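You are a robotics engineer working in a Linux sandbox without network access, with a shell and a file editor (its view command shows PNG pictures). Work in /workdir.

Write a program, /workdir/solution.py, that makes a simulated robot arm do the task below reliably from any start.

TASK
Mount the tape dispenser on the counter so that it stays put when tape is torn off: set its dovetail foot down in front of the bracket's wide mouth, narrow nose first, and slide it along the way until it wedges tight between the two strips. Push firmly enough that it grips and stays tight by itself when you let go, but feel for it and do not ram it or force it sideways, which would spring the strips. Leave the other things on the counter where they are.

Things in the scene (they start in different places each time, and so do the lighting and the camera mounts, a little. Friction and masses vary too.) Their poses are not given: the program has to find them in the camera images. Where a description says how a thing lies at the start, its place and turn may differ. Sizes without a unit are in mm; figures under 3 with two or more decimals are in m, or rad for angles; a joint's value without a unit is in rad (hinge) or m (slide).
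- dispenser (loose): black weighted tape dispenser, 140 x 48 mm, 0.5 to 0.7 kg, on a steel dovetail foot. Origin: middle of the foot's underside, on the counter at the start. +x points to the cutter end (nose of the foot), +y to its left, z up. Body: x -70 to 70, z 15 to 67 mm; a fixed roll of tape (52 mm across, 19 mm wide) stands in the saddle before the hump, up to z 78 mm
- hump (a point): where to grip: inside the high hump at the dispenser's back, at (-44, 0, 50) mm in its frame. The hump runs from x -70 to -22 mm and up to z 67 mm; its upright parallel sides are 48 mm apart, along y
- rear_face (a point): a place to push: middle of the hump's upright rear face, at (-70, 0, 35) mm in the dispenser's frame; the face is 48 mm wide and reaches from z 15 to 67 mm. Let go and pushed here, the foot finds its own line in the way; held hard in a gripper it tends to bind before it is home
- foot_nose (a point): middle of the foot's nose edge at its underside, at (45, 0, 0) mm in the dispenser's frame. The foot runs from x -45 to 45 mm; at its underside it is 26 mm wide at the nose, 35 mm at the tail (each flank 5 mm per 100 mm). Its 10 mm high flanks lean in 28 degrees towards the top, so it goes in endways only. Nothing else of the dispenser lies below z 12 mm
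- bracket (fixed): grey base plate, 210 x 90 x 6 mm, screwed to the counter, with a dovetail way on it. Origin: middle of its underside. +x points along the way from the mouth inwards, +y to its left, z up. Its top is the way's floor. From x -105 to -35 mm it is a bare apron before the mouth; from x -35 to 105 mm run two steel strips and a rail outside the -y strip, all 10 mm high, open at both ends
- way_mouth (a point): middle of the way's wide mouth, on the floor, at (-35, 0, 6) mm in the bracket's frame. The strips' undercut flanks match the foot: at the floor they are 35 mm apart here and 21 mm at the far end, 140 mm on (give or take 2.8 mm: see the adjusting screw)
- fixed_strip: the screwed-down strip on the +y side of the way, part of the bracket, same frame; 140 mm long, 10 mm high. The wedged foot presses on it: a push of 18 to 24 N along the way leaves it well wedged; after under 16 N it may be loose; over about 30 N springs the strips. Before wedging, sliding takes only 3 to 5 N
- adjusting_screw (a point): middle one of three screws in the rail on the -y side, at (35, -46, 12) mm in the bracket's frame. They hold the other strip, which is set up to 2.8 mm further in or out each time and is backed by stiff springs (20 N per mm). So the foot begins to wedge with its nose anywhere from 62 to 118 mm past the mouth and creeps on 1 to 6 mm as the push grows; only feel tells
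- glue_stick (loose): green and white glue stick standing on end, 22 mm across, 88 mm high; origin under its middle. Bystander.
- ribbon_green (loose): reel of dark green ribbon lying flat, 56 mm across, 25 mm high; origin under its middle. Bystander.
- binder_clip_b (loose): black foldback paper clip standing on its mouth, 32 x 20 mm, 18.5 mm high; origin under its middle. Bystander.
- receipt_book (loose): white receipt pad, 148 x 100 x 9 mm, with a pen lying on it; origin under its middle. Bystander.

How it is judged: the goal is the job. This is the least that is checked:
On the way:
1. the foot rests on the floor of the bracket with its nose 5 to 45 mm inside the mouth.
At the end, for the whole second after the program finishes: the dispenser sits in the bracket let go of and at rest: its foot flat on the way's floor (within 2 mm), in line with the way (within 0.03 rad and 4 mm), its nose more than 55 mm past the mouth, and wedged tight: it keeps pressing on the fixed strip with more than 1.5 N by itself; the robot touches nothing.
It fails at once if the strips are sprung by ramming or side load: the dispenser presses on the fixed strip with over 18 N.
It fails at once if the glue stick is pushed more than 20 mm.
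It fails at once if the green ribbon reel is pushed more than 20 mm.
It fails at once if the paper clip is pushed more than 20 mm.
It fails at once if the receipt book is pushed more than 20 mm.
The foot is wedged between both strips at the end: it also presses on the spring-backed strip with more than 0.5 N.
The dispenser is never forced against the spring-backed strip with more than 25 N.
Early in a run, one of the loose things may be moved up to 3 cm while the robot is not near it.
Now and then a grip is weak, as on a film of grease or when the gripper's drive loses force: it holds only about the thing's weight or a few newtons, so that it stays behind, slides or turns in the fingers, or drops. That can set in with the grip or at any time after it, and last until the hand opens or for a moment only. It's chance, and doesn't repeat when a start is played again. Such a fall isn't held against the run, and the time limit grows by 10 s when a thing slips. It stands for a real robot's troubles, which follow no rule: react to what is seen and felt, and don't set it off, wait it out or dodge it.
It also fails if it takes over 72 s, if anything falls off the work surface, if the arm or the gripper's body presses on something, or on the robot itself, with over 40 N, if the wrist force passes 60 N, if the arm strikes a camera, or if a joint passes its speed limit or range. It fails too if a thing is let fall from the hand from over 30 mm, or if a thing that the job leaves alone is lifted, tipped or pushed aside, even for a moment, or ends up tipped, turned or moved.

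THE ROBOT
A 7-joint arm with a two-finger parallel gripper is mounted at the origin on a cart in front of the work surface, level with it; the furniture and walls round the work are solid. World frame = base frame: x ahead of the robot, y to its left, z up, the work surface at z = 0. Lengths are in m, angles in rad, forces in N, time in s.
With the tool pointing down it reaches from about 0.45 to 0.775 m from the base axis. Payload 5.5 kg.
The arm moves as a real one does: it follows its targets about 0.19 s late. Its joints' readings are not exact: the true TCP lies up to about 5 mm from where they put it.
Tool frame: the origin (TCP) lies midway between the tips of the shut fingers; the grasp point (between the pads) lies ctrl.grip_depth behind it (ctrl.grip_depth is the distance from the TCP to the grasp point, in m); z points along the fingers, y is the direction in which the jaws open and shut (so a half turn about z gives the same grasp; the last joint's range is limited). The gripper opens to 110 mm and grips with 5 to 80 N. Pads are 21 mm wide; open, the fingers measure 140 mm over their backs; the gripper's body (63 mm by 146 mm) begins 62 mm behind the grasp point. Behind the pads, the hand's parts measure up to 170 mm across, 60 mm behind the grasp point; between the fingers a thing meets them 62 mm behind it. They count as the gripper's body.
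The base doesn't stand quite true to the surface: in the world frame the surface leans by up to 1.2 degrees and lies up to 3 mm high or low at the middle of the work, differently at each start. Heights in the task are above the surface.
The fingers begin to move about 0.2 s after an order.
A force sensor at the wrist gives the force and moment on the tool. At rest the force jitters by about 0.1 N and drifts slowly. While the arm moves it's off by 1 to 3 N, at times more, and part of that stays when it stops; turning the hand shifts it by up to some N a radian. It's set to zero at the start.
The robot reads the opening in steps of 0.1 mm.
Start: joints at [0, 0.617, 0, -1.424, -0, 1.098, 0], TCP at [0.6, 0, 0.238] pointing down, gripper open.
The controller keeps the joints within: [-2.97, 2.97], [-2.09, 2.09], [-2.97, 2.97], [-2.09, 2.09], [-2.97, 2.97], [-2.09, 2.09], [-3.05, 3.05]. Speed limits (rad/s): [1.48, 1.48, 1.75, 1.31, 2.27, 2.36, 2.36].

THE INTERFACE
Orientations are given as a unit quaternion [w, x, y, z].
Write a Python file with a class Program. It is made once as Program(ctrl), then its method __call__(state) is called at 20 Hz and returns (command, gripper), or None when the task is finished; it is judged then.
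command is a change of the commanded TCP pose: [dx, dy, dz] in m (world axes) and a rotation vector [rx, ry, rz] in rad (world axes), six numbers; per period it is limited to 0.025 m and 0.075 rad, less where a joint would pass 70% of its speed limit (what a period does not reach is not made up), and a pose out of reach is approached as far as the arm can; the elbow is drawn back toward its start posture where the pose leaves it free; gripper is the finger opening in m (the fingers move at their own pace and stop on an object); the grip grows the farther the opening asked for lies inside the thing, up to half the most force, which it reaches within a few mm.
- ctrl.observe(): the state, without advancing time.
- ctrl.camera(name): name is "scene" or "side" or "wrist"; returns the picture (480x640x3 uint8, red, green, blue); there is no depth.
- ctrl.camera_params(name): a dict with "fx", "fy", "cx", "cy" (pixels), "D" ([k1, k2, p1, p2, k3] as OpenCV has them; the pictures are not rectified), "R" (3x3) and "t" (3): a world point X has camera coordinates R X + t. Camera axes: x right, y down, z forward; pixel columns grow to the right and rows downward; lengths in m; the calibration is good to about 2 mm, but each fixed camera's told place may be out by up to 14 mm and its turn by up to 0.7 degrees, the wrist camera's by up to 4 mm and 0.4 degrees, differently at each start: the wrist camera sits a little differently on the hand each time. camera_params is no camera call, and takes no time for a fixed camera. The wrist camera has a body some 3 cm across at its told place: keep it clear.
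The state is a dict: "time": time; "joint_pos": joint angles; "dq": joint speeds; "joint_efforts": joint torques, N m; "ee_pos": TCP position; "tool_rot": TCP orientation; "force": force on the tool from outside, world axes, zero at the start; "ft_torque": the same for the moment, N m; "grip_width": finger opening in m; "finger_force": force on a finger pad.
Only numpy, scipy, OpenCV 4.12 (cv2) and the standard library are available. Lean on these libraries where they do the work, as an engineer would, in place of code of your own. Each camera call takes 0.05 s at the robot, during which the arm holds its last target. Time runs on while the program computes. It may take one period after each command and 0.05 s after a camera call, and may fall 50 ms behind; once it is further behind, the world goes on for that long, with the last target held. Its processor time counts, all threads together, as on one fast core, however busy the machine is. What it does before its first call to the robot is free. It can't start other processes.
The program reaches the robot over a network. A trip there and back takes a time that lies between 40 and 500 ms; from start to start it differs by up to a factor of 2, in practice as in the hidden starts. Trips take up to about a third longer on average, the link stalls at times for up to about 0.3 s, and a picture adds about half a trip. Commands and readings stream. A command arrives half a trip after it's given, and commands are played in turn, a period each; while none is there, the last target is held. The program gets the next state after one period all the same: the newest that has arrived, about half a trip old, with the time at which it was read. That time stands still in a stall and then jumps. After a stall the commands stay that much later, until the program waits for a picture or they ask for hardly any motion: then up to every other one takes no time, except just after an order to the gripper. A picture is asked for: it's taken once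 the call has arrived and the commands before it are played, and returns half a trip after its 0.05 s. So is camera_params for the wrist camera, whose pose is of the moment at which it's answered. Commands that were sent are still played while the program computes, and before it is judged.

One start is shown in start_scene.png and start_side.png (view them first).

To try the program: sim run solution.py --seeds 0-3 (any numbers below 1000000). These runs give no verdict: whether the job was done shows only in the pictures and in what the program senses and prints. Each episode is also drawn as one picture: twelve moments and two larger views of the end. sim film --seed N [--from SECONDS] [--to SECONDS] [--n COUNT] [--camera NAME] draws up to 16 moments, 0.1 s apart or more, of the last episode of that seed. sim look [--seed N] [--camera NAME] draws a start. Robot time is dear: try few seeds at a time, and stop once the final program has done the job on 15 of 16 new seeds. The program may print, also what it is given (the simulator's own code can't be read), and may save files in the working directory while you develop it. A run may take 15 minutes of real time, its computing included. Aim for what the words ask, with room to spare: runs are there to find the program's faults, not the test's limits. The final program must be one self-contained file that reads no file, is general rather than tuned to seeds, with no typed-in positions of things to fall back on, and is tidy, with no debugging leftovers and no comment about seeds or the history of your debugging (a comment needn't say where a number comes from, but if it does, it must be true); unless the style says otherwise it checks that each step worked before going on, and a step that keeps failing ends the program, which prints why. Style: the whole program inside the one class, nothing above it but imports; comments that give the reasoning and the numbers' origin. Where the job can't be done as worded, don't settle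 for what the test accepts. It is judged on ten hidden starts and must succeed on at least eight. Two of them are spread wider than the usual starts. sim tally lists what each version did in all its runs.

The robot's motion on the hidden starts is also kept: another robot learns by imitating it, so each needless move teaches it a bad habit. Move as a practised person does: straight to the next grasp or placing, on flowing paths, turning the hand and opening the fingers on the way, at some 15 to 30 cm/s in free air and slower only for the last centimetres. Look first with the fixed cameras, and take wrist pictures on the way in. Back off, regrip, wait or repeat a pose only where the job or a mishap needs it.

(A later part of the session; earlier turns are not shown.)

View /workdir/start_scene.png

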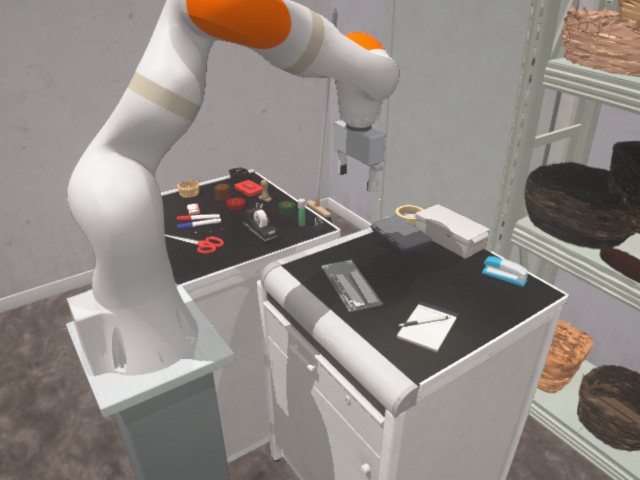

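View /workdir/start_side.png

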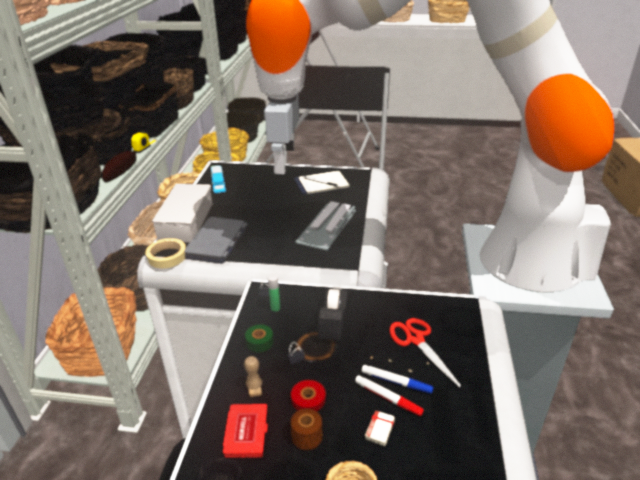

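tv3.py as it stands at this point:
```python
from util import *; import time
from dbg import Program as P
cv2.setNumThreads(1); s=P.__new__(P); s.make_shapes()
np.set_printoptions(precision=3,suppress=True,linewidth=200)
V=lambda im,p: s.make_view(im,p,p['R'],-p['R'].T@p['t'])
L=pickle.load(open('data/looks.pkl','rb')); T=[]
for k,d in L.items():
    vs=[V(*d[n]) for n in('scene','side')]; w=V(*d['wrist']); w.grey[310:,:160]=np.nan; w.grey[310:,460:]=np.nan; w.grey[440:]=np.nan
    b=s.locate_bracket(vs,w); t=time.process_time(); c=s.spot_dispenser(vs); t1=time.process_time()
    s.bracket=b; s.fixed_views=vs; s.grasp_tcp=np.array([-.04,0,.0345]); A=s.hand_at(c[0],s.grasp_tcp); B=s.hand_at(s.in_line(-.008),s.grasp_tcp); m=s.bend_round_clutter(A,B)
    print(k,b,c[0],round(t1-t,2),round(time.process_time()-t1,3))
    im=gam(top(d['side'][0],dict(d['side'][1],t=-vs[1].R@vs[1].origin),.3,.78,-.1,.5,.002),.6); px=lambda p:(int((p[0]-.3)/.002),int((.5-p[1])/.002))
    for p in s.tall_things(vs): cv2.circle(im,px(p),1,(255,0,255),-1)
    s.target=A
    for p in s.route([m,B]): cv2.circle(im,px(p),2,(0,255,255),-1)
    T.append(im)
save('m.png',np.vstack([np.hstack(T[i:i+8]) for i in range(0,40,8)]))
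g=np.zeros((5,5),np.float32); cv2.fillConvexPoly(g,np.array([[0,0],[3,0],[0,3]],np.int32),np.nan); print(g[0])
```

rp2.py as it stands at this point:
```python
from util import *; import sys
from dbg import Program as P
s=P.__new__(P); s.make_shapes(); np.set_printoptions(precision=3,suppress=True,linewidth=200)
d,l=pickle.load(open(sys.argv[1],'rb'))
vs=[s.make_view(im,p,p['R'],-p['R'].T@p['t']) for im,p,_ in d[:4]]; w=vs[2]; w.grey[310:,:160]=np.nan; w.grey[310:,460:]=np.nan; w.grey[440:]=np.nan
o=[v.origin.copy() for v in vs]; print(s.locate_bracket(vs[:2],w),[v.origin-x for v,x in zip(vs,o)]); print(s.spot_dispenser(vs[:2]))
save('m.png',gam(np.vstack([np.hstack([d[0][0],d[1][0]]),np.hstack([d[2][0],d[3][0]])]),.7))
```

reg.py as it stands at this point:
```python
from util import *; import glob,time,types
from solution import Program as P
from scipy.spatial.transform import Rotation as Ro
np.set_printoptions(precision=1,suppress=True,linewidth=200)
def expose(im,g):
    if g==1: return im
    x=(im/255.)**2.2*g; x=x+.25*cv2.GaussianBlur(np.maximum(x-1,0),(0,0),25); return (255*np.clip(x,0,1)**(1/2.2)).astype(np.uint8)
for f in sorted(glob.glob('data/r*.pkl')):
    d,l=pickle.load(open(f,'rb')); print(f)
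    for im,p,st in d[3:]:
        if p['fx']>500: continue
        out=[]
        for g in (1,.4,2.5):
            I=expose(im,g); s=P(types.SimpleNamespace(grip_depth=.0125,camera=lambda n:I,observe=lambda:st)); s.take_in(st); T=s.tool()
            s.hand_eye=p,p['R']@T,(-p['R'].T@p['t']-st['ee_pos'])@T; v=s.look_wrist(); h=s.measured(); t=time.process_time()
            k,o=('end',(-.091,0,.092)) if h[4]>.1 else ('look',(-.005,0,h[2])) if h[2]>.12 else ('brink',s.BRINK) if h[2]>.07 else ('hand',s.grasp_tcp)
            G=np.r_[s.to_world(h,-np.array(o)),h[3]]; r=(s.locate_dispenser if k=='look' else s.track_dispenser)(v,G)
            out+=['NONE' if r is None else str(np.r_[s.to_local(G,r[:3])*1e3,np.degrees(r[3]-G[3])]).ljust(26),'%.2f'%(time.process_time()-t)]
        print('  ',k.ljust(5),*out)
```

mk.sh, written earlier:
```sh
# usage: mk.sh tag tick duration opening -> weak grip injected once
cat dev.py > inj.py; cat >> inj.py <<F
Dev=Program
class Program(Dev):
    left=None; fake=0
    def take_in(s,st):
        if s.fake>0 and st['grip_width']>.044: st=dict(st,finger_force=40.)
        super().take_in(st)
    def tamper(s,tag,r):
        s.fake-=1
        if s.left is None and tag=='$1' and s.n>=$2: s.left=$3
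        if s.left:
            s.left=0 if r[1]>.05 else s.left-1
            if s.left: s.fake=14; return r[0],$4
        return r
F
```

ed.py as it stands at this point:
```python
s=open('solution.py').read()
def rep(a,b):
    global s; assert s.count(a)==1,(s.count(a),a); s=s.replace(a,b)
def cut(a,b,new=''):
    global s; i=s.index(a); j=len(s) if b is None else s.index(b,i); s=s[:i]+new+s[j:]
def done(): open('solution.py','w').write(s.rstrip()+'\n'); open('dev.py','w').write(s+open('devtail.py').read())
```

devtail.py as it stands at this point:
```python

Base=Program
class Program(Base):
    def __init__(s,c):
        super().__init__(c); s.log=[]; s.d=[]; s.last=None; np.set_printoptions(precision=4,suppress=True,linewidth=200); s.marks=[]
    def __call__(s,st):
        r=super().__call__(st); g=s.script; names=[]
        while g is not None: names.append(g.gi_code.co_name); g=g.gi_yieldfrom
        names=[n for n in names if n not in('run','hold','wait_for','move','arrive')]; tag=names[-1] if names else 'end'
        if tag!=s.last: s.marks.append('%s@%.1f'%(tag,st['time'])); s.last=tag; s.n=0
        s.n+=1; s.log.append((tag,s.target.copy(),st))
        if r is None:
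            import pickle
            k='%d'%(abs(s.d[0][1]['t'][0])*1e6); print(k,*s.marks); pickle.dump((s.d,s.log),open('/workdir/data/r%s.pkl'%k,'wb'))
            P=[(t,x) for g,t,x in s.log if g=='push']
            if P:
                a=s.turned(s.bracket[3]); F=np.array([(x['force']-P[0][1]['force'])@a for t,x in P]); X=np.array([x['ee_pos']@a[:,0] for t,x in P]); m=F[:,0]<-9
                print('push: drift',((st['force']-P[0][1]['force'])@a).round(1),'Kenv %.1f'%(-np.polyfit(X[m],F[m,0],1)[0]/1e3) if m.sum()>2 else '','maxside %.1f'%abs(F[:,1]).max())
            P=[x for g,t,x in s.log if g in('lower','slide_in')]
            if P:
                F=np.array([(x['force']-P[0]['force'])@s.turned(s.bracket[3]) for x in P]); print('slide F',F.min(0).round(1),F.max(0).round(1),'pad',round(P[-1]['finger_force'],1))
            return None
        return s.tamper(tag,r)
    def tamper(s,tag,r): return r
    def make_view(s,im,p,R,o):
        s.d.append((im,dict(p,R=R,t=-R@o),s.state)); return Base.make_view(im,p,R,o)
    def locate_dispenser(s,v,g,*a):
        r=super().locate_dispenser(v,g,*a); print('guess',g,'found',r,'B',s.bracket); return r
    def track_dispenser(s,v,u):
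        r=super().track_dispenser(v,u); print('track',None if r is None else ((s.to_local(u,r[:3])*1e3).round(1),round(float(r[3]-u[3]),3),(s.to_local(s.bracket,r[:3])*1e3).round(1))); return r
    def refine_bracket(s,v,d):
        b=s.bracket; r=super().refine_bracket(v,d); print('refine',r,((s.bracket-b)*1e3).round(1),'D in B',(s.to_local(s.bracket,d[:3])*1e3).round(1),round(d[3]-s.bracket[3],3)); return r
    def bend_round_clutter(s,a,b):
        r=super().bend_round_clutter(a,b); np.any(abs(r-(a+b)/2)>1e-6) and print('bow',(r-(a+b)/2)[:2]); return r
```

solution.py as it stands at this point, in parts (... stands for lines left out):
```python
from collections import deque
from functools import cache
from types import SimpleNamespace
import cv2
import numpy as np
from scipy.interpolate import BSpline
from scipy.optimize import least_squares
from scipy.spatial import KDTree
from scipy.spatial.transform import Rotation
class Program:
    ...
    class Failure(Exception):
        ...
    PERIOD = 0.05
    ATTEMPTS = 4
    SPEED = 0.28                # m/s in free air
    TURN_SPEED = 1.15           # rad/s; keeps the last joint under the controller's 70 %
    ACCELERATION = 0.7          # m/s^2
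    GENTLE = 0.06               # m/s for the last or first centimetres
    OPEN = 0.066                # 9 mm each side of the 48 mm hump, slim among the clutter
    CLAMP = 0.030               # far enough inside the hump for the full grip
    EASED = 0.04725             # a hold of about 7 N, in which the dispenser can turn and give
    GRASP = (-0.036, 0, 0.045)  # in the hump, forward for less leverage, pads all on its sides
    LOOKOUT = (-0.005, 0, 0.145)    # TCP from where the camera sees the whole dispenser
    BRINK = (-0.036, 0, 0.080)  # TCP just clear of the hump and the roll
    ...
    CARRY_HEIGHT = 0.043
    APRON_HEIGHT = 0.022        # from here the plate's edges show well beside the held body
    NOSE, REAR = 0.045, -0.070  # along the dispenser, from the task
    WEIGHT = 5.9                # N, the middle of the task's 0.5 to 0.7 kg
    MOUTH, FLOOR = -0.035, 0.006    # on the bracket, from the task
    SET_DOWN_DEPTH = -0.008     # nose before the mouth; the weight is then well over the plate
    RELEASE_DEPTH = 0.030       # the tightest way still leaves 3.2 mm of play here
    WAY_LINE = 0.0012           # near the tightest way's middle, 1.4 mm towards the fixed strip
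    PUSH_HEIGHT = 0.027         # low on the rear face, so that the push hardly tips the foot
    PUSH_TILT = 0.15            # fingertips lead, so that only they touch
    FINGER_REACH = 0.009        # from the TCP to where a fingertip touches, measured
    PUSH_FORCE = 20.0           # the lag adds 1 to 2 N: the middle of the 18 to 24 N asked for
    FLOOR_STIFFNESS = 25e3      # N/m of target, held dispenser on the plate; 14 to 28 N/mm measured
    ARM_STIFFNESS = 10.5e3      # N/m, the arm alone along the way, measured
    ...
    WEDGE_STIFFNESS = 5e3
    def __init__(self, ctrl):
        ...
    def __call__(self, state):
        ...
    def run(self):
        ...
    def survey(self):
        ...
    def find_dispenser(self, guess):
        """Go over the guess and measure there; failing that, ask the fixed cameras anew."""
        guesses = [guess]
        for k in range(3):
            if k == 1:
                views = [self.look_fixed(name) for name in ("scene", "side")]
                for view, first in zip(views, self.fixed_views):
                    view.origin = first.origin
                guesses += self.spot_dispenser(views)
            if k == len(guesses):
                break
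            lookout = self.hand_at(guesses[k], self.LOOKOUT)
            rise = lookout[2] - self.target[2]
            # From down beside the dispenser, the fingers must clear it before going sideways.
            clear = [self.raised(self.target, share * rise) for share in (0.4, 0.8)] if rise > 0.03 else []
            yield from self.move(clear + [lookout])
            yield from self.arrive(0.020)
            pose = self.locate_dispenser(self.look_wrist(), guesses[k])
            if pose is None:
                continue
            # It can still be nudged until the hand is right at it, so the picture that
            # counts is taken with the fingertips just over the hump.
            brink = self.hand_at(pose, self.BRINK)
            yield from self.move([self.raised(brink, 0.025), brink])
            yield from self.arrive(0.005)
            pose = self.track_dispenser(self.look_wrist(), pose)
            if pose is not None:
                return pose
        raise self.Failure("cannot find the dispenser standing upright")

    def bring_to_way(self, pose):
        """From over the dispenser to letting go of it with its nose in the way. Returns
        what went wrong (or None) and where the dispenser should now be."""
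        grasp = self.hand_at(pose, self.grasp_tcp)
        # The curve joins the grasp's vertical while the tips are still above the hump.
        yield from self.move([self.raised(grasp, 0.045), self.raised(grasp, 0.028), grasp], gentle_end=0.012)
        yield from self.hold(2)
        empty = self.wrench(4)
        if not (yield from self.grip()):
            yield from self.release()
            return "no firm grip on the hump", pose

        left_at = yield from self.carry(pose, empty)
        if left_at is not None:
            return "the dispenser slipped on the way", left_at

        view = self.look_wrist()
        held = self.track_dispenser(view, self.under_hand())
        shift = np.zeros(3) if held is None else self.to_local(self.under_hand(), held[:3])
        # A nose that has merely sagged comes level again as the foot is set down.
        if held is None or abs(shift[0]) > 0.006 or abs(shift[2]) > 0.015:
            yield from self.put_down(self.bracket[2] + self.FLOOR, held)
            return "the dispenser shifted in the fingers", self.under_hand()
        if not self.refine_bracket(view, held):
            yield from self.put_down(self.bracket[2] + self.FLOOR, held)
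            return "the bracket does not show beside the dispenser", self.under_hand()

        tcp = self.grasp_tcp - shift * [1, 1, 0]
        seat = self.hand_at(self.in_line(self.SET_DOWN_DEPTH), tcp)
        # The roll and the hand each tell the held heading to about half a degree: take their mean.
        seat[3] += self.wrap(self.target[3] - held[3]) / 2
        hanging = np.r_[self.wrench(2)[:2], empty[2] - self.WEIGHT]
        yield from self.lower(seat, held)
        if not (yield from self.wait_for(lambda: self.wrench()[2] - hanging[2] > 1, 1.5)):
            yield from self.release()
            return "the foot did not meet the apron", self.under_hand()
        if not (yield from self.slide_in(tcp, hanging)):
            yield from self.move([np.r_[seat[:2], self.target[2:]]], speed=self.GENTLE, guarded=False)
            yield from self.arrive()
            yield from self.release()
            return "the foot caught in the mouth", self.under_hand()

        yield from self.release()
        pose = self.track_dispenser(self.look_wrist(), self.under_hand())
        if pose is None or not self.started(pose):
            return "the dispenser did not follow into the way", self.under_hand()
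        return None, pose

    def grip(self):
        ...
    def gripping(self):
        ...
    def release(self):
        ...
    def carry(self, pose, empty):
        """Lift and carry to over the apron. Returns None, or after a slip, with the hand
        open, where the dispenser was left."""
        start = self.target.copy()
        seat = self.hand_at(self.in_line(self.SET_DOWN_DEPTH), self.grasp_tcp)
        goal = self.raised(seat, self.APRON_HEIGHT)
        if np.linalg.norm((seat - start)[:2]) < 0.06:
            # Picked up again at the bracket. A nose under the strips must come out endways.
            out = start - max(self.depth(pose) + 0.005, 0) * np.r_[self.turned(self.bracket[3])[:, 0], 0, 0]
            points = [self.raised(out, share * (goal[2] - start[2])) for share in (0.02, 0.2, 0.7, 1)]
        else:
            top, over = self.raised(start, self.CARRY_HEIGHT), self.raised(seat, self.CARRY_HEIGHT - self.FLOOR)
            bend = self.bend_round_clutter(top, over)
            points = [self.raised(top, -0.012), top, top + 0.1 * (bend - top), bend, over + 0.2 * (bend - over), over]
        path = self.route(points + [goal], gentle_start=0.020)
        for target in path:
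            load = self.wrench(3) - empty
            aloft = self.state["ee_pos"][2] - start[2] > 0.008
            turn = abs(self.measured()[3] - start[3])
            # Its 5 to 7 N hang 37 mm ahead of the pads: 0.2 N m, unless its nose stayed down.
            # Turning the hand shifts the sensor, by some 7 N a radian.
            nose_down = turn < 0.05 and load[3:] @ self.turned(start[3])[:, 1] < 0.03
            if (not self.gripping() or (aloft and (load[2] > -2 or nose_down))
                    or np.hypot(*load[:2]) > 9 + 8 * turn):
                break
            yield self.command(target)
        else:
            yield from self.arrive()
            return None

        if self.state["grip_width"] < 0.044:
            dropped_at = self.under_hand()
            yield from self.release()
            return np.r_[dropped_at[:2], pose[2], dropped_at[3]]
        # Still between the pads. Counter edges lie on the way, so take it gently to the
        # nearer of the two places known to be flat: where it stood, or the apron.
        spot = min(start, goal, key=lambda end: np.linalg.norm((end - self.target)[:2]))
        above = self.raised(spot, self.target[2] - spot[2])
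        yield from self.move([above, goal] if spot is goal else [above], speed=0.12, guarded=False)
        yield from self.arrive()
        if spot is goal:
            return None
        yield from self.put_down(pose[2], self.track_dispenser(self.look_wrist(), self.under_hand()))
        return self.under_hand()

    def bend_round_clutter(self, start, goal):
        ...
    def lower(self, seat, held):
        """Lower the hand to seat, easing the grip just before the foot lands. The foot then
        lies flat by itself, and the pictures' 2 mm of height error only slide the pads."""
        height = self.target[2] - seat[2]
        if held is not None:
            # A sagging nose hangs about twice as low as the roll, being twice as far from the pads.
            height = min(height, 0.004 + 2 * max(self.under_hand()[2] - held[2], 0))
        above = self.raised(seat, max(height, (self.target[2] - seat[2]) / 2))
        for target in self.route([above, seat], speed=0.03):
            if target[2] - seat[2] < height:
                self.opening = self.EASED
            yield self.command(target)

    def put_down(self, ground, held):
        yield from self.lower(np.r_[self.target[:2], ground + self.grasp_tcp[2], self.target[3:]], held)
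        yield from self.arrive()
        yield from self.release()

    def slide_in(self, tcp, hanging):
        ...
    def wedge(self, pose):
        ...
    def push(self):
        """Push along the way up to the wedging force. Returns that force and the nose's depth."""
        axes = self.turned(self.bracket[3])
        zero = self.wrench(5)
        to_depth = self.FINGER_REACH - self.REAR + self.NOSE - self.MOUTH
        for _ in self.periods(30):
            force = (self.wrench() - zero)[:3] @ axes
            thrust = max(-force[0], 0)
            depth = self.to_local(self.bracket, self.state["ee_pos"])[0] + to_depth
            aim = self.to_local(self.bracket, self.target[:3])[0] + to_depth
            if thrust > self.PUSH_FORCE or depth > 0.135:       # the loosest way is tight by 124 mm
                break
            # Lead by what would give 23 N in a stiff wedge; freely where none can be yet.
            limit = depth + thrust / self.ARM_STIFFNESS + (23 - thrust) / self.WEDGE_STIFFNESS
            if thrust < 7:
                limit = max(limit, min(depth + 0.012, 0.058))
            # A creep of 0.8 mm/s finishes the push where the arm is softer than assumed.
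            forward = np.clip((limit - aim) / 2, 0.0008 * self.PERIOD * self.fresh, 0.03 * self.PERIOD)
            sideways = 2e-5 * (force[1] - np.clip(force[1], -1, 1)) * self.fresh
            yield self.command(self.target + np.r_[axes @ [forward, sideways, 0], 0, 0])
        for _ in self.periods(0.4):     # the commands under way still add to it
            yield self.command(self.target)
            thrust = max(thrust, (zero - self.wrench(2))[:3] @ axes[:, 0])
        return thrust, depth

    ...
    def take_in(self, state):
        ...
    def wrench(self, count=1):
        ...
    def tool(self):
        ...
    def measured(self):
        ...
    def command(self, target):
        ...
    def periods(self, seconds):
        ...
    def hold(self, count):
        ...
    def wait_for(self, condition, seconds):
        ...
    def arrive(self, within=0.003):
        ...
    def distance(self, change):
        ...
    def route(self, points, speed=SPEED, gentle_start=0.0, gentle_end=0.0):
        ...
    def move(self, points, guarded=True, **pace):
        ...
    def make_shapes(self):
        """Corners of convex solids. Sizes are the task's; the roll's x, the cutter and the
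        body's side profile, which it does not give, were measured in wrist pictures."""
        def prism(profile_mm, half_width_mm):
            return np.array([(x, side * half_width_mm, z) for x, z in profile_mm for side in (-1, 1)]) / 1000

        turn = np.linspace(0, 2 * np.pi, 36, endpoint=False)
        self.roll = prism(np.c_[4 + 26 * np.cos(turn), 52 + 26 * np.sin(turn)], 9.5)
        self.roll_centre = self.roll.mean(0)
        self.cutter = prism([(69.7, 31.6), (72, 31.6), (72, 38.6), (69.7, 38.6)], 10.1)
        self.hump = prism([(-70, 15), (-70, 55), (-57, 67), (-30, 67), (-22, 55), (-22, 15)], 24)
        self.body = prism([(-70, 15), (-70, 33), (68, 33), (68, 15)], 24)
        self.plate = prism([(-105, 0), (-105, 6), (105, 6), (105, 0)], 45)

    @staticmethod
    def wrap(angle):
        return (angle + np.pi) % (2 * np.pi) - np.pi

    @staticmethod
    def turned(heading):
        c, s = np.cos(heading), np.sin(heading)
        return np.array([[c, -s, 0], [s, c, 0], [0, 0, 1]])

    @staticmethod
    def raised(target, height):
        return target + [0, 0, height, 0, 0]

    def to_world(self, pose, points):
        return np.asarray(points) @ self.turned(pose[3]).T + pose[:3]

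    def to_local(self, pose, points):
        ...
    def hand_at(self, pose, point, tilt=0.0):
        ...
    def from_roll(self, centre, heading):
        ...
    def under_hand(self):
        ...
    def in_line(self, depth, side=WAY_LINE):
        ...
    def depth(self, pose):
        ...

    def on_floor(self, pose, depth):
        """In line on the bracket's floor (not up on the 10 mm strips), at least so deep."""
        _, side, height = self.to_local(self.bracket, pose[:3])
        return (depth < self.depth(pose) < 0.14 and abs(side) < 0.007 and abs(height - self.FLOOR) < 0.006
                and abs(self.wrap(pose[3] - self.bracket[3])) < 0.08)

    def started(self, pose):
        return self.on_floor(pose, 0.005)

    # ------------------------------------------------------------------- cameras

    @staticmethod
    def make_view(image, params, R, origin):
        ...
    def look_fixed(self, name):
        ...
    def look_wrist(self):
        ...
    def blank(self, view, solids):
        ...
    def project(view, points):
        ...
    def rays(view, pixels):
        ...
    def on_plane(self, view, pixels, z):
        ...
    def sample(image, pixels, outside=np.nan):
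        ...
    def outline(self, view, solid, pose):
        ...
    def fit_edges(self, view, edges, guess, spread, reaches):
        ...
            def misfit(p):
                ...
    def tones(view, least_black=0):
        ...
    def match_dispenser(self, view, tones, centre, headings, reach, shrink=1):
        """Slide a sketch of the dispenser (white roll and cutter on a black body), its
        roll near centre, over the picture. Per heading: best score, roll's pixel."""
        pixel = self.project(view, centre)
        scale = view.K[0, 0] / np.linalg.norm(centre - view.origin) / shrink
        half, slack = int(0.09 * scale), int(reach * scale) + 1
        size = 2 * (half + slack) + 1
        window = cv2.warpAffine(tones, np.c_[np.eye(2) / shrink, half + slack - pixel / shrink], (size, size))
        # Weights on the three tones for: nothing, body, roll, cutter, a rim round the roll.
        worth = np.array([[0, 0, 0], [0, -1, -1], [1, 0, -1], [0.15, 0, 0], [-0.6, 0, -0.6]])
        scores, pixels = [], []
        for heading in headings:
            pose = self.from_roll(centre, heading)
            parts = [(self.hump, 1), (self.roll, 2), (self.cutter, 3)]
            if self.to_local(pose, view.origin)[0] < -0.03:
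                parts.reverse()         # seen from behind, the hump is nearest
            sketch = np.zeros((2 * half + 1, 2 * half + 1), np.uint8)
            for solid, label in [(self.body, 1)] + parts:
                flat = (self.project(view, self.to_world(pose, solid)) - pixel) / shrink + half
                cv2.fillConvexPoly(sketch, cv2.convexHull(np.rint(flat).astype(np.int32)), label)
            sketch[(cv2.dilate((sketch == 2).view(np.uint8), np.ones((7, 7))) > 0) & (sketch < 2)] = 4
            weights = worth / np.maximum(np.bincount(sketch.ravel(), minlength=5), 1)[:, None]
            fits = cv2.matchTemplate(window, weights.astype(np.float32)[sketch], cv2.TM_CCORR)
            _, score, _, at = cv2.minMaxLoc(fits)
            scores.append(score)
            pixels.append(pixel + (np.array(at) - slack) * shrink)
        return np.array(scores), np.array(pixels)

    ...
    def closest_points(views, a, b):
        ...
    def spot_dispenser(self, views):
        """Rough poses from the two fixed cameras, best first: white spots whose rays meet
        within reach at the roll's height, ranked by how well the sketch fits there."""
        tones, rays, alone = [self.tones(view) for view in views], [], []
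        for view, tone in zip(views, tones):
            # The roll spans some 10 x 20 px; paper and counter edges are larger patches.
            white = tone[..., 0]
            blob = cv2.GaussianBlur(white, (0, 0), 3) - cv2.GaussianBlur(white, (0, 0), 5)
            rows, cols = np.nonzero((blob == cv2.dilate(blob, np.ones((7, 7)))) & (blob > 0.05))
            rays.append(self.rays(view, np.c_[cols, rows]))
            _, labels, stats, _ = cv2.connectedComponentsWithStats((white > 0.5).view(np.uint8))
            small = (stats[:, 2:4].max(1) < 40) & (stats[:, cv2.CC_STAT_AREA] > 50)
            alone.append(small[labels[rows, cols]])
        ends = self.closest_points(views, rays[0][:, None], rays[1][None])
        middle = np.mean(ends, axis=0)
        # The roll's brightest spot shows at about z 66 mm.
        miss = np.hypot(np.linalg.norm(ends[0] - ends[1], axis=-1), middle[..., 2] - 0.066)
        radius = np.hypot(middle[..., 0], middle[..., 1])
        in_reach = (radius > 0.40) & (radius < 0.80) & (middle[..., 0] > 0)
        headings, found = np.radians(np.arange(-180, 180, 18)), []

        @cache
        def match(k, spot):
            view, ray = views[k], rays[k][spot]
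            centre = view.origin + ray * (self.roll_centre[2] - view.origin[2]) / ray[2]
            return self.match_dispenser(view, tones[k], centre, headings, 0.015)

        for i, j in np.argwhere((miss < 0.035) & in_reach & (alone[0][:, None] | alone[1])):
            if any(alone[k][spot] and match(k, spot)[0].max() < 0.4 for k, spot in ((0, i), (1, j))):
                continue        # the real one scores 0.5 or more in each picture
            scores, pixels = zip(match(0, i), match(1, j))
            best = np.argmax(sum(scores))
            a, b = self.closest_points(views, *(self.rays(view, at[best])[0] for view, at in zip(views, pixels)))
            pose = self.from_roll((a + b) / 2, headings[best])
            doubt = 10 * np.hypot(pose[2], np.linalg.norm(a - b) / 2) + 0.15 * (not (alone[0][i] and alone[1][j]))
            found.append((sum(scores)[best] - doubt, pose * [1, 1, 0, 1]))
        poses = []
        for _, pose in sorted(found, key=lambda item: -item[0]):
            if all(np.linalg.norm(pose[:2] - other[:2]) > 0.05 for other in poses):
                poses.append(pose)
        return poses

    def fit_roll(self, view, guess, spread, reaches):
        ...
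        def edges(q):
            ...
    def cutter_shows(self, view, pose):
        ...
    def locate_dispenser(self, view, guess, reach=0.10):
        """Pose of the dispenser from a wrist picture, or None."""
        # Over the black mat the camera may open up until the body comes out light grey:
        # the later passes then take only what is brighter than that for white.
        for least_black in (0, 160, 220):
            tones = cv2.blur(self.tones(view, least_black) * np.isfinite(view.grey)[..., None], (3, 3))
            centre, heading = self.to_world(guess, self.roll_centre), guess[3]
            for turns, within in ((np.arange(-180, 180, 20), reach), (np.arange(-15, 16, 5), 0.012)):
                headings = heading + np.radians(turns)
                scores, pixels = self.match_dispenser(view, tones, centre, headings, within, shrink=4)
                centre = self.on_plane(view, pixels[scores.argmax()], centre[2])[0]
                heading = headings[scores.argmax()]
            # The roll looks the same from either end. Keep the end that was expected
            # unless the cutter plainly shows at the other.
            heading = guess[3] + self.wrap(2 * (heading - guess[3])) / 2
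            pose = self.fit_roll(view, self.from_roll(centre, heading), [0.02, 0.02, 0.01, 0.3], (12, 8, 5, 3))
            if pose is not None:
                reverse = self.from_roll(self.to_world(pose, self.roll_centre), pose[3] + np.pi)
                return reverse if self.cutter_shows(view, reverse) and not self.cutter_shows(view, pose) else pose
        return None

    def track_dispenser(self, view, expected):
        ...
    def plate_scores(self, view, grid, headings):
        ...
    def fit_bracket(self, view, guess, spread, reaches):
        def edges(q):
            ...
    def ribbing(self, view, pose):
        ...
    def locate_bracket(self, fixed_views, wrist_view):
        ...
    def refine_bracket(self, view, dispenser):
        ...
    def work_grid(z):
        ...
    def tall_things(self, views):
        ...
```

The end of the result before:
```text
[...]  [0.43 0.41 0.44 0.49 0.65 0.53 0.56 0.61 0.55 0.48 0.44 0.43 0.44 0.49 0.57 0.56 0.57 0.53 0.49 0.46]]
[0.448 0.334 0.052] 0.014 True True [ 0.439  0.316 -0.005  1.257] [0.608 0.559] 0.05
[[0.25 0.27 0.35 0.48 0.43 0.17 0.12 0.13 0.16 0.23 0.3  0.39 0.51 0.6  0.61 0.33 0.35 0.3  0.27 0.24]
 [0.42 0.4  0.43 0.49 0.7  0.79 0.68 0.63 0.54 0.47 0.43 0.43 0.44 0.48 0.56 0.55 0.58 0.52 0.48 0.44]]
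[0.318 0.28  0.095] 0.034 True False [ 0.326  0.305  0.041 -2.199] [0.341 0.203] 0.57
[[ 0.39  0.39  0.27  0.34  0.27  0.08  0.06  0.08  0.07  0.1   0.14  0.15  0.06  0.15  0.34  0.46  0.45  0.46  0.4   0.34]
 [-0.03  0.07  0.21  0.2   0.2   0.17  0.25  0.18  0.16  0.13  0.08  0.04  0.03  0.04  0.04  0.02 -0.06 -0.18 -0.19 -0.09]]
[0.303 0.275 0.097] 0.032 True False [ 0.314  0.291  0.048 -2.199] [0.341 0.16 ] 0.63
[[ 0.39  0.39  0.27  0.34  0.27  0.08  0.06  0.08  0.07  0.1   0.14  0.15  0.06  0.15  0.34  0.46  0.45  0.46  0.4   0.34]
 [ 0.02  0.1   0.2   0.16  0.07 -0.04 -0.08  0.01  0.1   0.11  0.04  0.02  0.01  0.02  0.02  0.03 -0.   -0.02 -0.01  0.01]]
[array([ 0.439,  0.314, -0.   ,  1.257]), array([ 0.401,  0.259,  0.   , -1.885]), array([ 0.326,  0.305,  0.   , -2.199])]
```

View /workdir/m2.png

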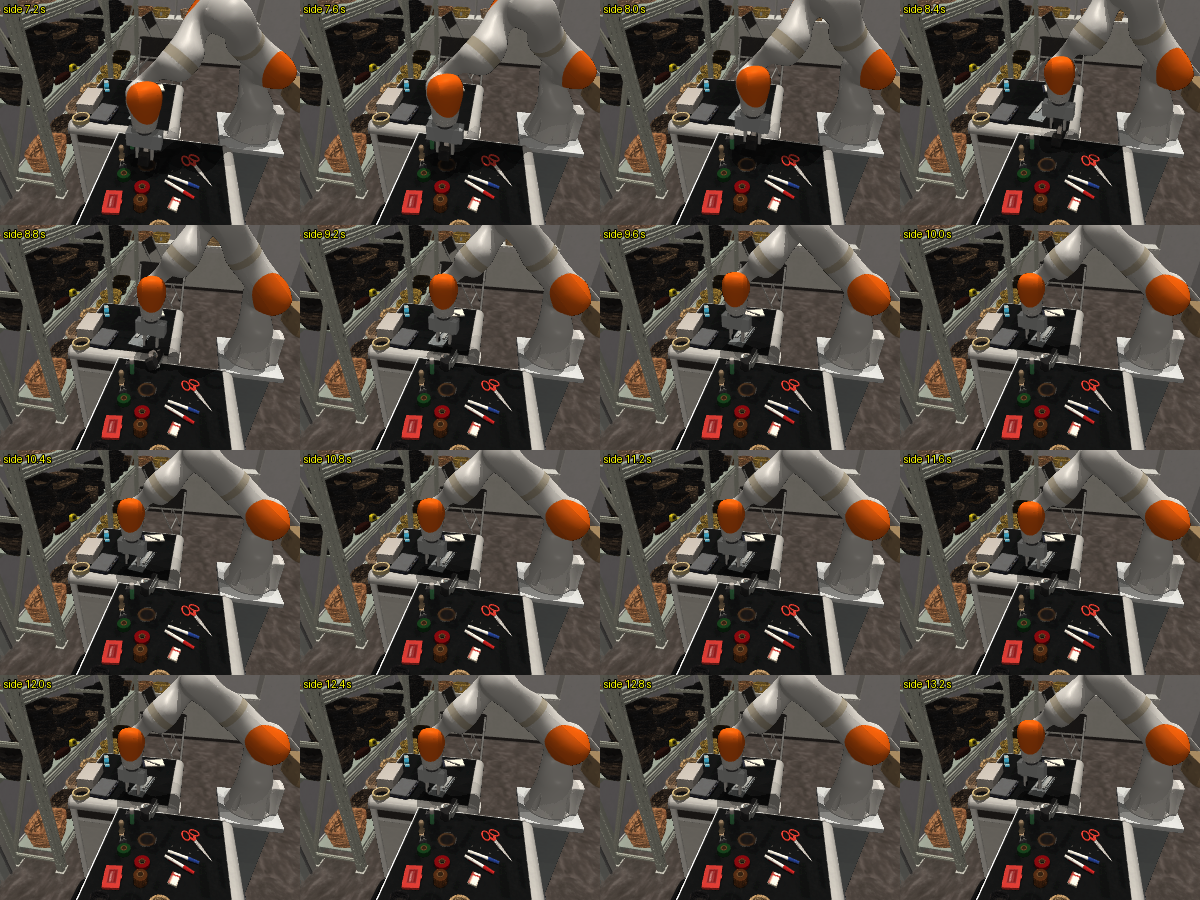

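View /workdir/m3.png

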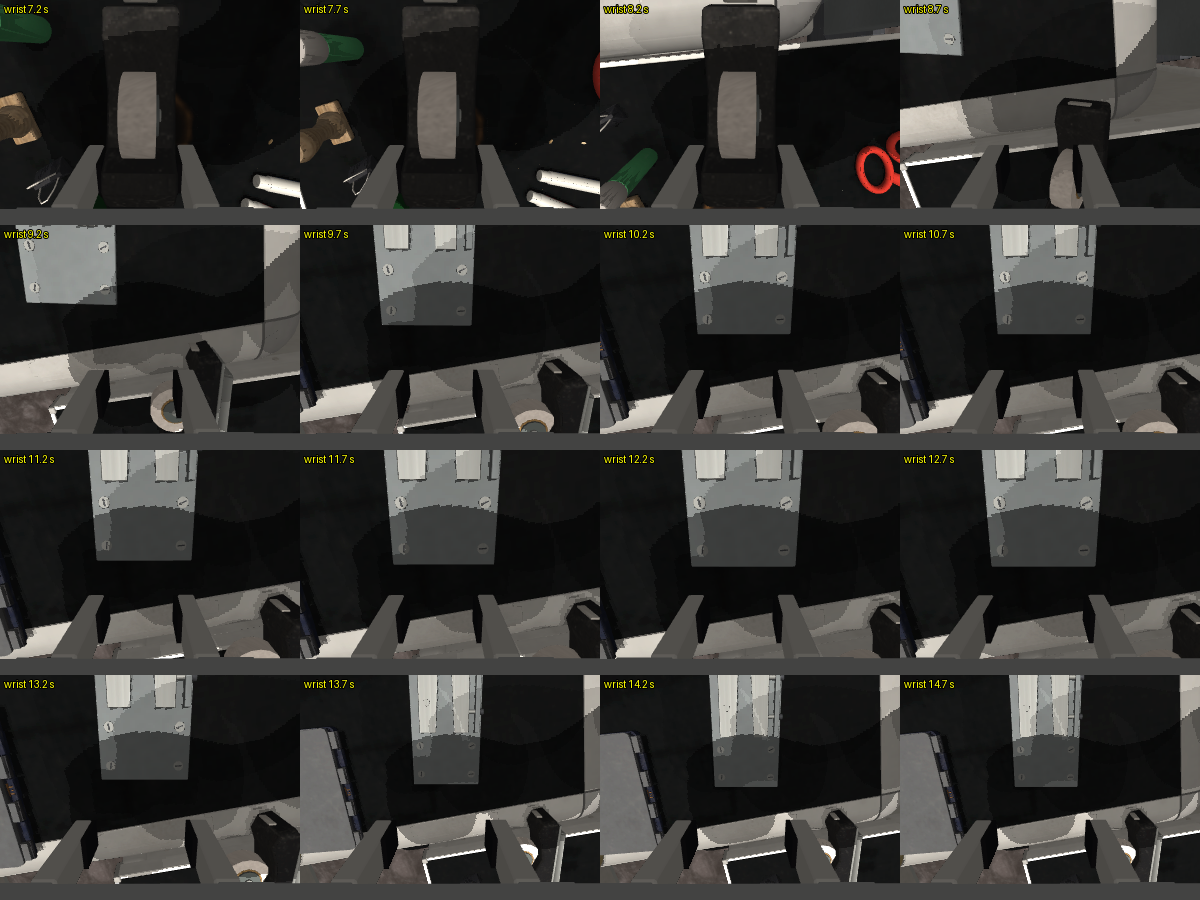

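```bash
cd /workdir; python3 - <<'E'
from ed import *
cut("            sideways = 2e-5 * (force[1] - np.clip(force[1], -1, 1))","        for _ in self.periods(0.4)","""            # The fingertips cling to the face, so they must follow it up and sideways, or floor
            # and flank friction would eat the push. The gains are low enough for the lag.
            give = [0, 2.5e-5, 8e-6] * (force - np.clip(force, -0.3, 0.3)) * (self.fresh and thrust > 1.5)
            yield self.command(self.target + np.r_[axes @ (give + [forward, 0, 0]), 0, 0])
""")
rep("        self.cutter = prism","""        self.roll_top = np.maximum(self.roll, [-1, -1, 0.038])      # the saddle hides the rest
        self.hub = prism(np.c_[4 + 14 * np.cos(turn), 52 + 14 * np.sin(turn)], 10.5)
        self.cutter = prism""")
cut("            parts = [(self.hump, 1)","            sketch = np.zeros","""            eye = self.to_local(pose, view.origin)
            far, near = (self.hump, 1), (self.cutter, 3)
            if eye[0] < -0.03:
                far, near = near, far
            hub = [(self.hub[self.hub[:, 1] * eye[1] > 0], 5)] if abs(eye[1]) > 0.02 else []
""")
rep("[(self.body, 1)] + parts:","[(self.body, 1), far, (self.roll_top, 2), *hub, near]:")
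rep("a rim round the roll.","a rim round the roll, hub."); rep("[-0.6, 0, -0.6]]","[-0.6, 0, -0.6], [0, 0, 0]]"); rep("minlength=5","minlength=6")
rep("""            if pose is None:
                continue
""","""            if not self.standing(pose):
                continue
""")
rep("""            if pose is not None:
                return pose
        raise""","""            if self.standing(pose):
                return pose
        raise""")
rep("    def started(self",'''    @staticmethod
    def standing(pose):
        """Found, and at the height of the leaning counter or the bracket: a white thing
        of another size would seem to float or to be sunk."""
        return pose is not None and -0.014 < pose[2] < 0.024

    def started(self''')
t=open('devtail.py').read().replace("'maxside %.1f'%abs(F[:,1]).max())","'max',abs(F).max(0).round(1),'end',F[-1].round(1),'12mm before',F[np.searchsorted(X,X[-1]-.012)].round(1))"); open('devtail.py','w').write(t)
done()
E
sed -e 's/^            found.append((sum(scores).*/&; FL.append((found[-1][0],(sum(scores)[best]-sum(scores)[(best+np.arange(7,14))%20].max()),pose))/' -e 's/^        poses = \[\]$/        f=sorted(FL,key=lambda x:-x[0]); print("score %.2f flip %.2f other %.2f"%(f[0][0],f[0][1],f[0][0]-max([0]+[a for a,_,p in f if np.linalg.norm(p[:2]-f[0][2][:2])>.04 or np.cos(p[3]-f[0][2][3])<0])),end=" ")\n&/' -e 's/^        @cache/        FL=[]\n&/' solution.py > dbg.py; python3 tv3.py | sort -k4 | cut -c1-110 | head -12; python3 tv3.py | sort -k6 | cut -c1-110 | head -5; for f in data/r4*.pkl; do python3 rp2.py $f | tail -1|cut -c1-80; done; python3 reg.py | grep -B1 NONE
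```

```text
score 1.32 flip 0.17 other 0.27 24 [ 0.587 -0.124 -0.009 -1.564] [ 0.451  0.337  0.    -1.571] 0.28 0.035
score 1.41 flip 0.21 other 0.61 7 [ 0.586 -0.067 -0.002 -1.763] [ 0.488  0.325  0.    -1.571] 0.37 0.037
score 1.34 flip 0.22 other 1.34 12 [ 0.523 -0.111 -0.003 -1.803] [ 0.487  0.311  0.    -1.571] 0.27 0.035
score 1.41 flip 0.23 other 0.74 38 [ 0.55  -0.081 -0.007 -1.486] [ 0.411  0.317  0.    -1.571] 0.24 0.034
score 1.38 flip 0.25 other 0.57 8 [ 0.539 -0.084 -0.006 -1.374] [ 0.445  0.329  0.    -1.885] 0.3 0.039
score 1.47 flip 0.30 other 0.71 19 [ 0.574 -0.059 -0.006 -1.888] [ 0.497  0.323  0.    -1.571] 0.32 0.035
score 1.29 flip 0.32 other 0.89 33 [ 0.58  -0.122 -0.006 -1.752] [ 0.436  0.288  0.    -2.199] 0.22 0.034
score 1.55 flip 0.35 other 0.71 11 [ 0.542 -0.108 -0.009 -1.906] [ 0.506  0.345  0.    -1.571] 0.27 0.035
score 1.06 flip 0.37 other 0.32 6 [ 0.608 -0.114 -0.    -1.66 ] [ 0.46   0.214  0.    -1.257] 0.25 0.035
score 1.14 flip 0.39 other 0.28 18 [ 0.549 -0.127 -0.    -1.873] [ 0.527  0.208 -0.    -1.257] 0.39 0.034
score 1.37 flip 0.39 other 1.00 15 [ 0.601 -0.101 -0.006 -1.894] [ 0.508  0.327  0.    -1.257] 0.33 0.034
score 1.43 flip 0.39 other 1.17 1 [ 0.546 -0.061 -0.003 -1.261] [ 0.433  0.206  0.    -1.571] 0.29 0.118
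[nan nan nan nan  0.]
score 1.32 flip 0.17 other 0.27 24 [ 0.587 -0.124 -0.009 -1.564] [ 0.451  0.337  0.    -1.571] 0.28 0.035
score 1.14 flip 0.39 other 0.28 18 [ 0.549 -0.127 -0.    -1.873] [ 0.527  0.208 -0.    -1.257] 0.38 0.036
score 1.06 flip 0.37 other 0.32 6 [ 0.608 -0.114 -0.    -1.66 ] [ 0.46   0.214  0.    -1.257] 0.26 0.035
score 1.20 flip 0.61 other 0.33 35 [ 0.579 -0.103 -0.01  -1.252] [ 0.439  0.282  0.    -1.571] 0.34 0.035
score 1.45 flip 0.41 other 1.03 [array([ 0.397,  0.294,  0.   , -1.885])]
score 1.31 flip 0.68 other 1.31 [array([ 0.429,  0.269,  0.   , -1.885]), array(
score 1.36 flip 0.63 other 0.44 [array([ 0.421,  0.286, -0.   , -1.257]), array(
score 1.11 flip 0.25 other 0.31 [array([ 0.43 ,  0.202,  0.   , -1.257]), array(
score 1.29 flip 0.67 other 1.29 [array([ 0.426,  0.253,  0.   , -1.885])]
score 1.12 flip 0.45 other 0.52 [array([ 0.447,  0.259, -0.   , -1.257]), array(
score 1.39 flip 0.39 other 0.93 [array([ 0.424,  0.299, -0.   , -1.571]), array(
score 1.25 flip 0.54 other 0.65 [array([ 0.43 ,  0.199, -0.   , -1.571]), array(
score 1.45 flip 0.41 other 0.68 [array([ 0.459,  0.292,  0.   , -1.571]), array(
score 1.20 flip 0.60 other 1.20 [array([ 0.445,  0.268,  0.   , -1.885])]
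score 1.10 flip 0.16 other 0.21 [array([ 0.499,  0.182,  0.   , -1.257]), array(
score 1.33 flip 0.34 other 0.67 [array([ 0.51 ,  0.322,  0.   , -1.257]), array(
score 1.39 flip 0.32 other 1.17 [array([ 0.433,  0.207, -0.   , -1.571])]
score 1.30 flip 0.04 other 0.02 [array([ 0.443,  0.327, -0.   , -1.885]), array(
   brink [ 0.3  1.8 -0.9  0.7]      0.01 [ 0.3  1.8 -0.9  0.7]      0.01 [ 0.4  1.7 -0.3  0.7]      0.01
   hand  NONE 0.43 NONE 0.41 NONE 0.44
--
data/r412624.pkl
   look  [25.4 -4.   2.7 -1.6]      0.19 [25.4 -4.   2.7 -1.6]      0.09 NONE 0.26
```

```bash
cd /workdir; python3 - <<'E'
from ed import *
cut("    def put_down","        yield from self.release()\n\n    def slide_in",'''    def put_down(self, ground, held, empty):
        """Lower the dispenser and let go; if it no longer hangs in the fingers, only let go."""
        if self.state["grip_width"] > 0.0465 and self.wrench(3)[2] - empty[2] < -1.5:
            yield from self.lower(np.r_[self.target[:2], ground + self.grasp_tcp[2], self.target[3:]], held)
            yield from self.arrive()
''')
import ed; ed.s=ed.s.replace("self.FLOOR, held)","self.FLOOR, held, empty)")
rep("self.under_hand()))\n        return self.under_hand()","self.under_hand()), empty)\n        return pose")
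ed.s=ed.s.replace('fingers", self.under_hand()','fingers", self.in_line(self.SET_DOWN_DEPTH)').replace('dispenser", self.under_hand()','dispenser", self.in_line(self.SET_DOWN_DEPTH)')
rep("""        for target in self.route([above, seat], speed=0.03):
""","""        hanging = self.wrench()[2]
        for target in self.route([above, seat], speed=0.03):
            if self.wrench()[2] - hanging > 25:
                break
""")
rep("""                self.opening = self.EASED
            yield self.command(target)
""","""                self.opening = self.EASED
            yield self.command(target)
        self.opening = self.EASED
""")
rep("""            best = np.argmax(sum(scores))
""","""            scores = sum(scores) + leaning
            best = scores.argmax()
""")
rep("sum(scores)[best] - doubt","scores[best] - doubt")
rep("np.arange(-180, 180, 18)), []\n","""np.arange(-180, 180, 18)), []
        # From afar the two ends can look alike. When in doubt, first try the reading that needs
        # less turning on the way to the bracket; the wrist camera has the last word.
        leaning = 0.12 * np.cos(headings - self.bracket[3])
""")
rep("""        if pose is None or not self.started(pose):""","""        if not (yield from self.wait_for(lambda: self.state["grip_width"] > 0.055, 1)):
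            raise self.Failure("the fingers do not open")
        if pose is None or not self.started(pose):""")
rep("hang 37 mm ahead","hang 33 mm ahead")
done()
E
sim run dev.py --seeds 16; sh mk.sh carry 27 999 0.0474; sim run inj.py --seeds 7;  sh mk.sh slide_in 1 999 0.048; sim run inj.py --seeds 10; sh mk.sh carry 34 6 0.0475; sim run inj.py --seeds 11
```

```text
seed 16: ran (31.9 s, 1.03 s of it while the program computed)
  peaks (forces smoothed over 0.04 s; joint_speed as a share of its limit): {'wrist_N': 22.4, 'joint_speed': 0.63}
  printed:
    guess [ 0.424   0.2988 -0.     -1.5708] found [ 0.422   0.2738  0.0026 -1.5996] B [ 0.5622 -0.0767 -0.0014 -1.6851]
    track (array([ 0.9,  0.7, -0.9]), 0.006, array([-331.4, -178.6,    3. ]))
    bow [-0.0525 -0.0308]
    track (array([-0.2,  0.9, -1.4]), -0.011, array([-88.2,   2. ,  26.5]))
    refine True [ 2.7 -0.8  3.   2.7] D in B [-88.6  -0.6  23.4] -0.014
    track (array([-2.1,  0.5,  0.2]), -0.017, array([-51.9,   0.9,   6.6]))
    track (array([-2.4, -0.9,  2.3]), -0.0, array([38.8, -0.9,  8.3]))
    refine True [ 0.4  0.3 -0.2  1. ] D in B [39.2 -1.3  8.5] -0.001
    Wedged with 22.2 N, the nose 119 mm past the mouth.
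    412624 find_dispenser@0.0 bring_to_way@5.7 grip@6.8 carry@7.4 lower@10.3 bring_to_way@11.5 slide_in@11.7 release@14.0 wedge@14.3 push@16.3 wedge@29.0 end@30.1
    push: drift [-0.1  0.1  0.5] Kenv 3.0 max [22.1  1.5  2.6] end [-22.1  -0.2  -0.1] 12mm before [-5.6 -0.3  0.4]
    slide F [-8.4 -3.   0. ] [ 0.4  0.8 16.3] pad 6.7
seed 16 drawn, picture: /workdir/pics/film_37_16.png
1 run
seed 7: ran (22.97 s, 2.94 s of it while the program computed)
  peaks (forces smoothed over 0.04 s; joint_speed as a share of its limit): {'wrist_N': 46.6, 'joint_speed': 0.62}
  printed:
    guess [ 0.4853  0.3188  0.     -1.5708] found [ 0.4868  0.3174  0.0038 -1.6296] B [ 0.5857 -0.0671 -0.0023 -1.7631]
    track (array([2.6, 0.8, 0.5]), 0.01, array([-355.9, -169.5,    6.6]))
    bow [-0.1185 -0.0486]
    guess [ 0.6038  0.0191  0.0258 -1.7631] found None B [ 0.5857 -0.0671 -0.0023 -1.7631]
    track None
    Trying again: the dispenser shifted in the fingers.
    guess [ 0.6037  0.0191  0.0037 -1.7631] found None B [ 0.5857 -0.0671 -0.0023 -1.7631]
    guess [ 0.3132  0.6033  0.     -1.885 ] found None B [ 0.5857 -0.0671 -0.0023 -1.7631]
    guess [ 0.6752 -0.1098  0.     -1.2566] found None B [ 0.5857 -0.0671 -0.0023 -1.7631]
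    Stopped: cannot find the dispenser standing upright
    417530 find_dispenser@0.0 bring_to_way@5.0 grip@6.0 carry@6.5 release@9.8 find_dispenser@10.8 end@21.0
seed 7 drawn, picture: /workdir/pics/film_38_7.png
1 run
seed 10: ran (46.02 s, 1.19 s of it while the program computed)
  peaks (forces smoothed over 0.04 s; joint_speed as a share of its limit): {'wrist_N': 21.94, 'joint_speed': 0.61}
  printed:
    guess [ 0.4975  0.3042  0.     -1.5708] found [ 0.5032  0.2943  0.0001 -1.5981] B [ 0.6145 -0.1482 -0.006  -1.8198]
    track (array([1.1, 0.1, 0.3]), 0.004, array([-400.4, -216.6,    6.4]))
    bow [-0.0179 -0.0071]
    track (array([-0.1,  2.1, -7.1]), -0.017, array([-400.9, -214.7,    5.4]))
    Trying again: the dispenser slipped on the way.
    guess [ 0.5033  0.2931  0.0004 -1.5941] found [ 0.5123  0.2724  0.0012 -1.6081] B [ 0.6145 -0.1482 -0.006  -1.8198]
    track (array([-0.9,  0.2, -1.4]), -0.003, array([-383.3, -202.8,    5.8]))
    bow [-0.0169 -0.0066]
    track (array([ 0.2,  2.5, -1.6]), -0.029, array([-87.7,   3.5,  26.2]))
    refine True [ 4.2 -2.6 -0.3 -0.4] D in B [-89.2  -1.3  26.5] -0.029
    guess [ 0.6299 -0.1019 -0.     -1.8058] found [ 0.6419 -0.0657  0.0002 -1.8253] B [ 0.6188 -0.1508 -0.0063 -1.8203]
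    track (array([-38. ,   3.3,   0.2]), -0.02, array([-88.2,   1.4,   6.5]))
    Trying again: the dispenser did not follow into the way.
    guess [ 0.6299 -0.1019 -0.     -1.8058] found [ 0.6419 -0.0667  0.0016 -1.8198] B [ 0.6188 -0.1508 -0.0063 -1.8203]
    track (array([-0.8, -0.3, -0.5]), 0.004, array([-88. ,   1.3,   7.4]))
    track (array([ 0.3,  2.4, -1.6]), -0.036, array([-87.6,   3.4,  26.1]))
    refine True [-0.   0.3  0.2  0.5] D in B [-87.4   3.6  25.9] -0.036
    track (array([-1.6,  3.2, -0.2]), -0.018, array([-52. ,   2.2,   6.1]))
    track (array([-1.2,  0.3,  1.2]), 0.003, array([33.9,  0.3,  7.2]))
    refine True [ 0.4 -0.1 -0.3  0.8] D in B [33.9 -0.1  7.5] 0.002
    Wedged with 21.7 N, the nose 114 mm past the mouth.
    427373 find_dispenser@0.0 bring_to_way@5.3 grip@6.6 carry@7.1 release@7.7 find_dispenser@8.4 bring_to_way@11.1 grip@12.2 carry@12.7 lower@15.6 bring_to_way@16.8 slide_in@17.1 release@19.2 find_dispenser@19.5 bring_to_way@22.8 grip@23.9 carry@24.4 lower@25.3 bring_to_way@26.4 slide_in@26.7 release@29.4 wedge@29.6 push@31.6 wedge@43.1 end@44.2
    push: drift [-0.2 -0.2  0.8] Kenv 3.3 max [21.7  1.5  0.9] end [-21.7  -0.4  -0. ] 12mm before [-4.8 -0.7 -0.2]
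    slide F [-10.7  -6.9  -0. ] [ 0.5  0.8 23.8] pad 7.4
seed 10 drawn, picture: /workdir/pics/film_39_10.png
1 run
seed 11: ran (28.12 s, 3.5 s of it while the program computed)
  peaks (forces smoothed over 0.04 s; joint_speed as a share of its limit): {'wrist_N': 9.95, 'joint_speed': 0.64}
  printed:
    guess [ 0.5004  0.3415 -0.     -1.5708] found [ 0.5071  0.343  -0.0075 -1.608 ] B [ 0.5425 -0.1078 -0.0087 -1.906 ]
    guess [ 0.5071  0.343  -0.0075 -1.608 ] found [ 0.4992  0.3686 -0.0093 -1.6097] B [ 0.5425 -0.1078 -0.0087 -1.906 ]
    track (array([-25.3,  -8.8,  -1.7]), -0.002, array([-435.6, -197.6,   -0.6]))
    guess [ 0.4993  0.3686  0.0302 -1.6097] found None B [ 0.5425 -0.1078 -0.0087 -1.906 ]
    track None
    Trying again: the dispenser slipped on the way.
    guess [ 0.4992  0.3686 -0.0093 -1.6097] found [ 0.4964  0.3667 -0.0069 -1.621 ] B [ 0.5425 -0.1078 -0.0087 -1.906 ]
    track (array([-1.9,  0.4, -1.5]), 0.001, array([-434.8, -199.9,    0.3]))
    guess [ 0.5727 -0.0251  0.0194 -1.9059] found None B [ 0.5425 -0.1078 -0.0087 -1.906 ]
    track None
    Trying again: the dispenser shifted in the fingers.
    guess [ 0.5726 -0.0251 -0.0027 -1.906 ] found None B [ 0.5425 -0.1078 -0.0087 -1.906 ]
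    guess [ 0.3048  0.6051  0.     -1.885 ] found None B [ 0.5425 -0.1078 -0.0087 -1.906 ]
    guess [ 0.3049  0.2871  0.     -2.5133] found None B [ 0.5425 -0.1078 -0.0087 -1.906 ]
    Stopped: cannot find the dispenser standing upright
    397388 find_dispenser@0.0 bring_to_way@5.6 grip@7.0 carry@7.5 release@8.6 find_dispenser@9.7 bring_to_way@12.1 grip@13.1 carry@13.7 release@16.7 find_dispenser@17.8 end@26.1
seed 11 drawn, picture: /workdir/pics/film_40_11.png
1 run
```

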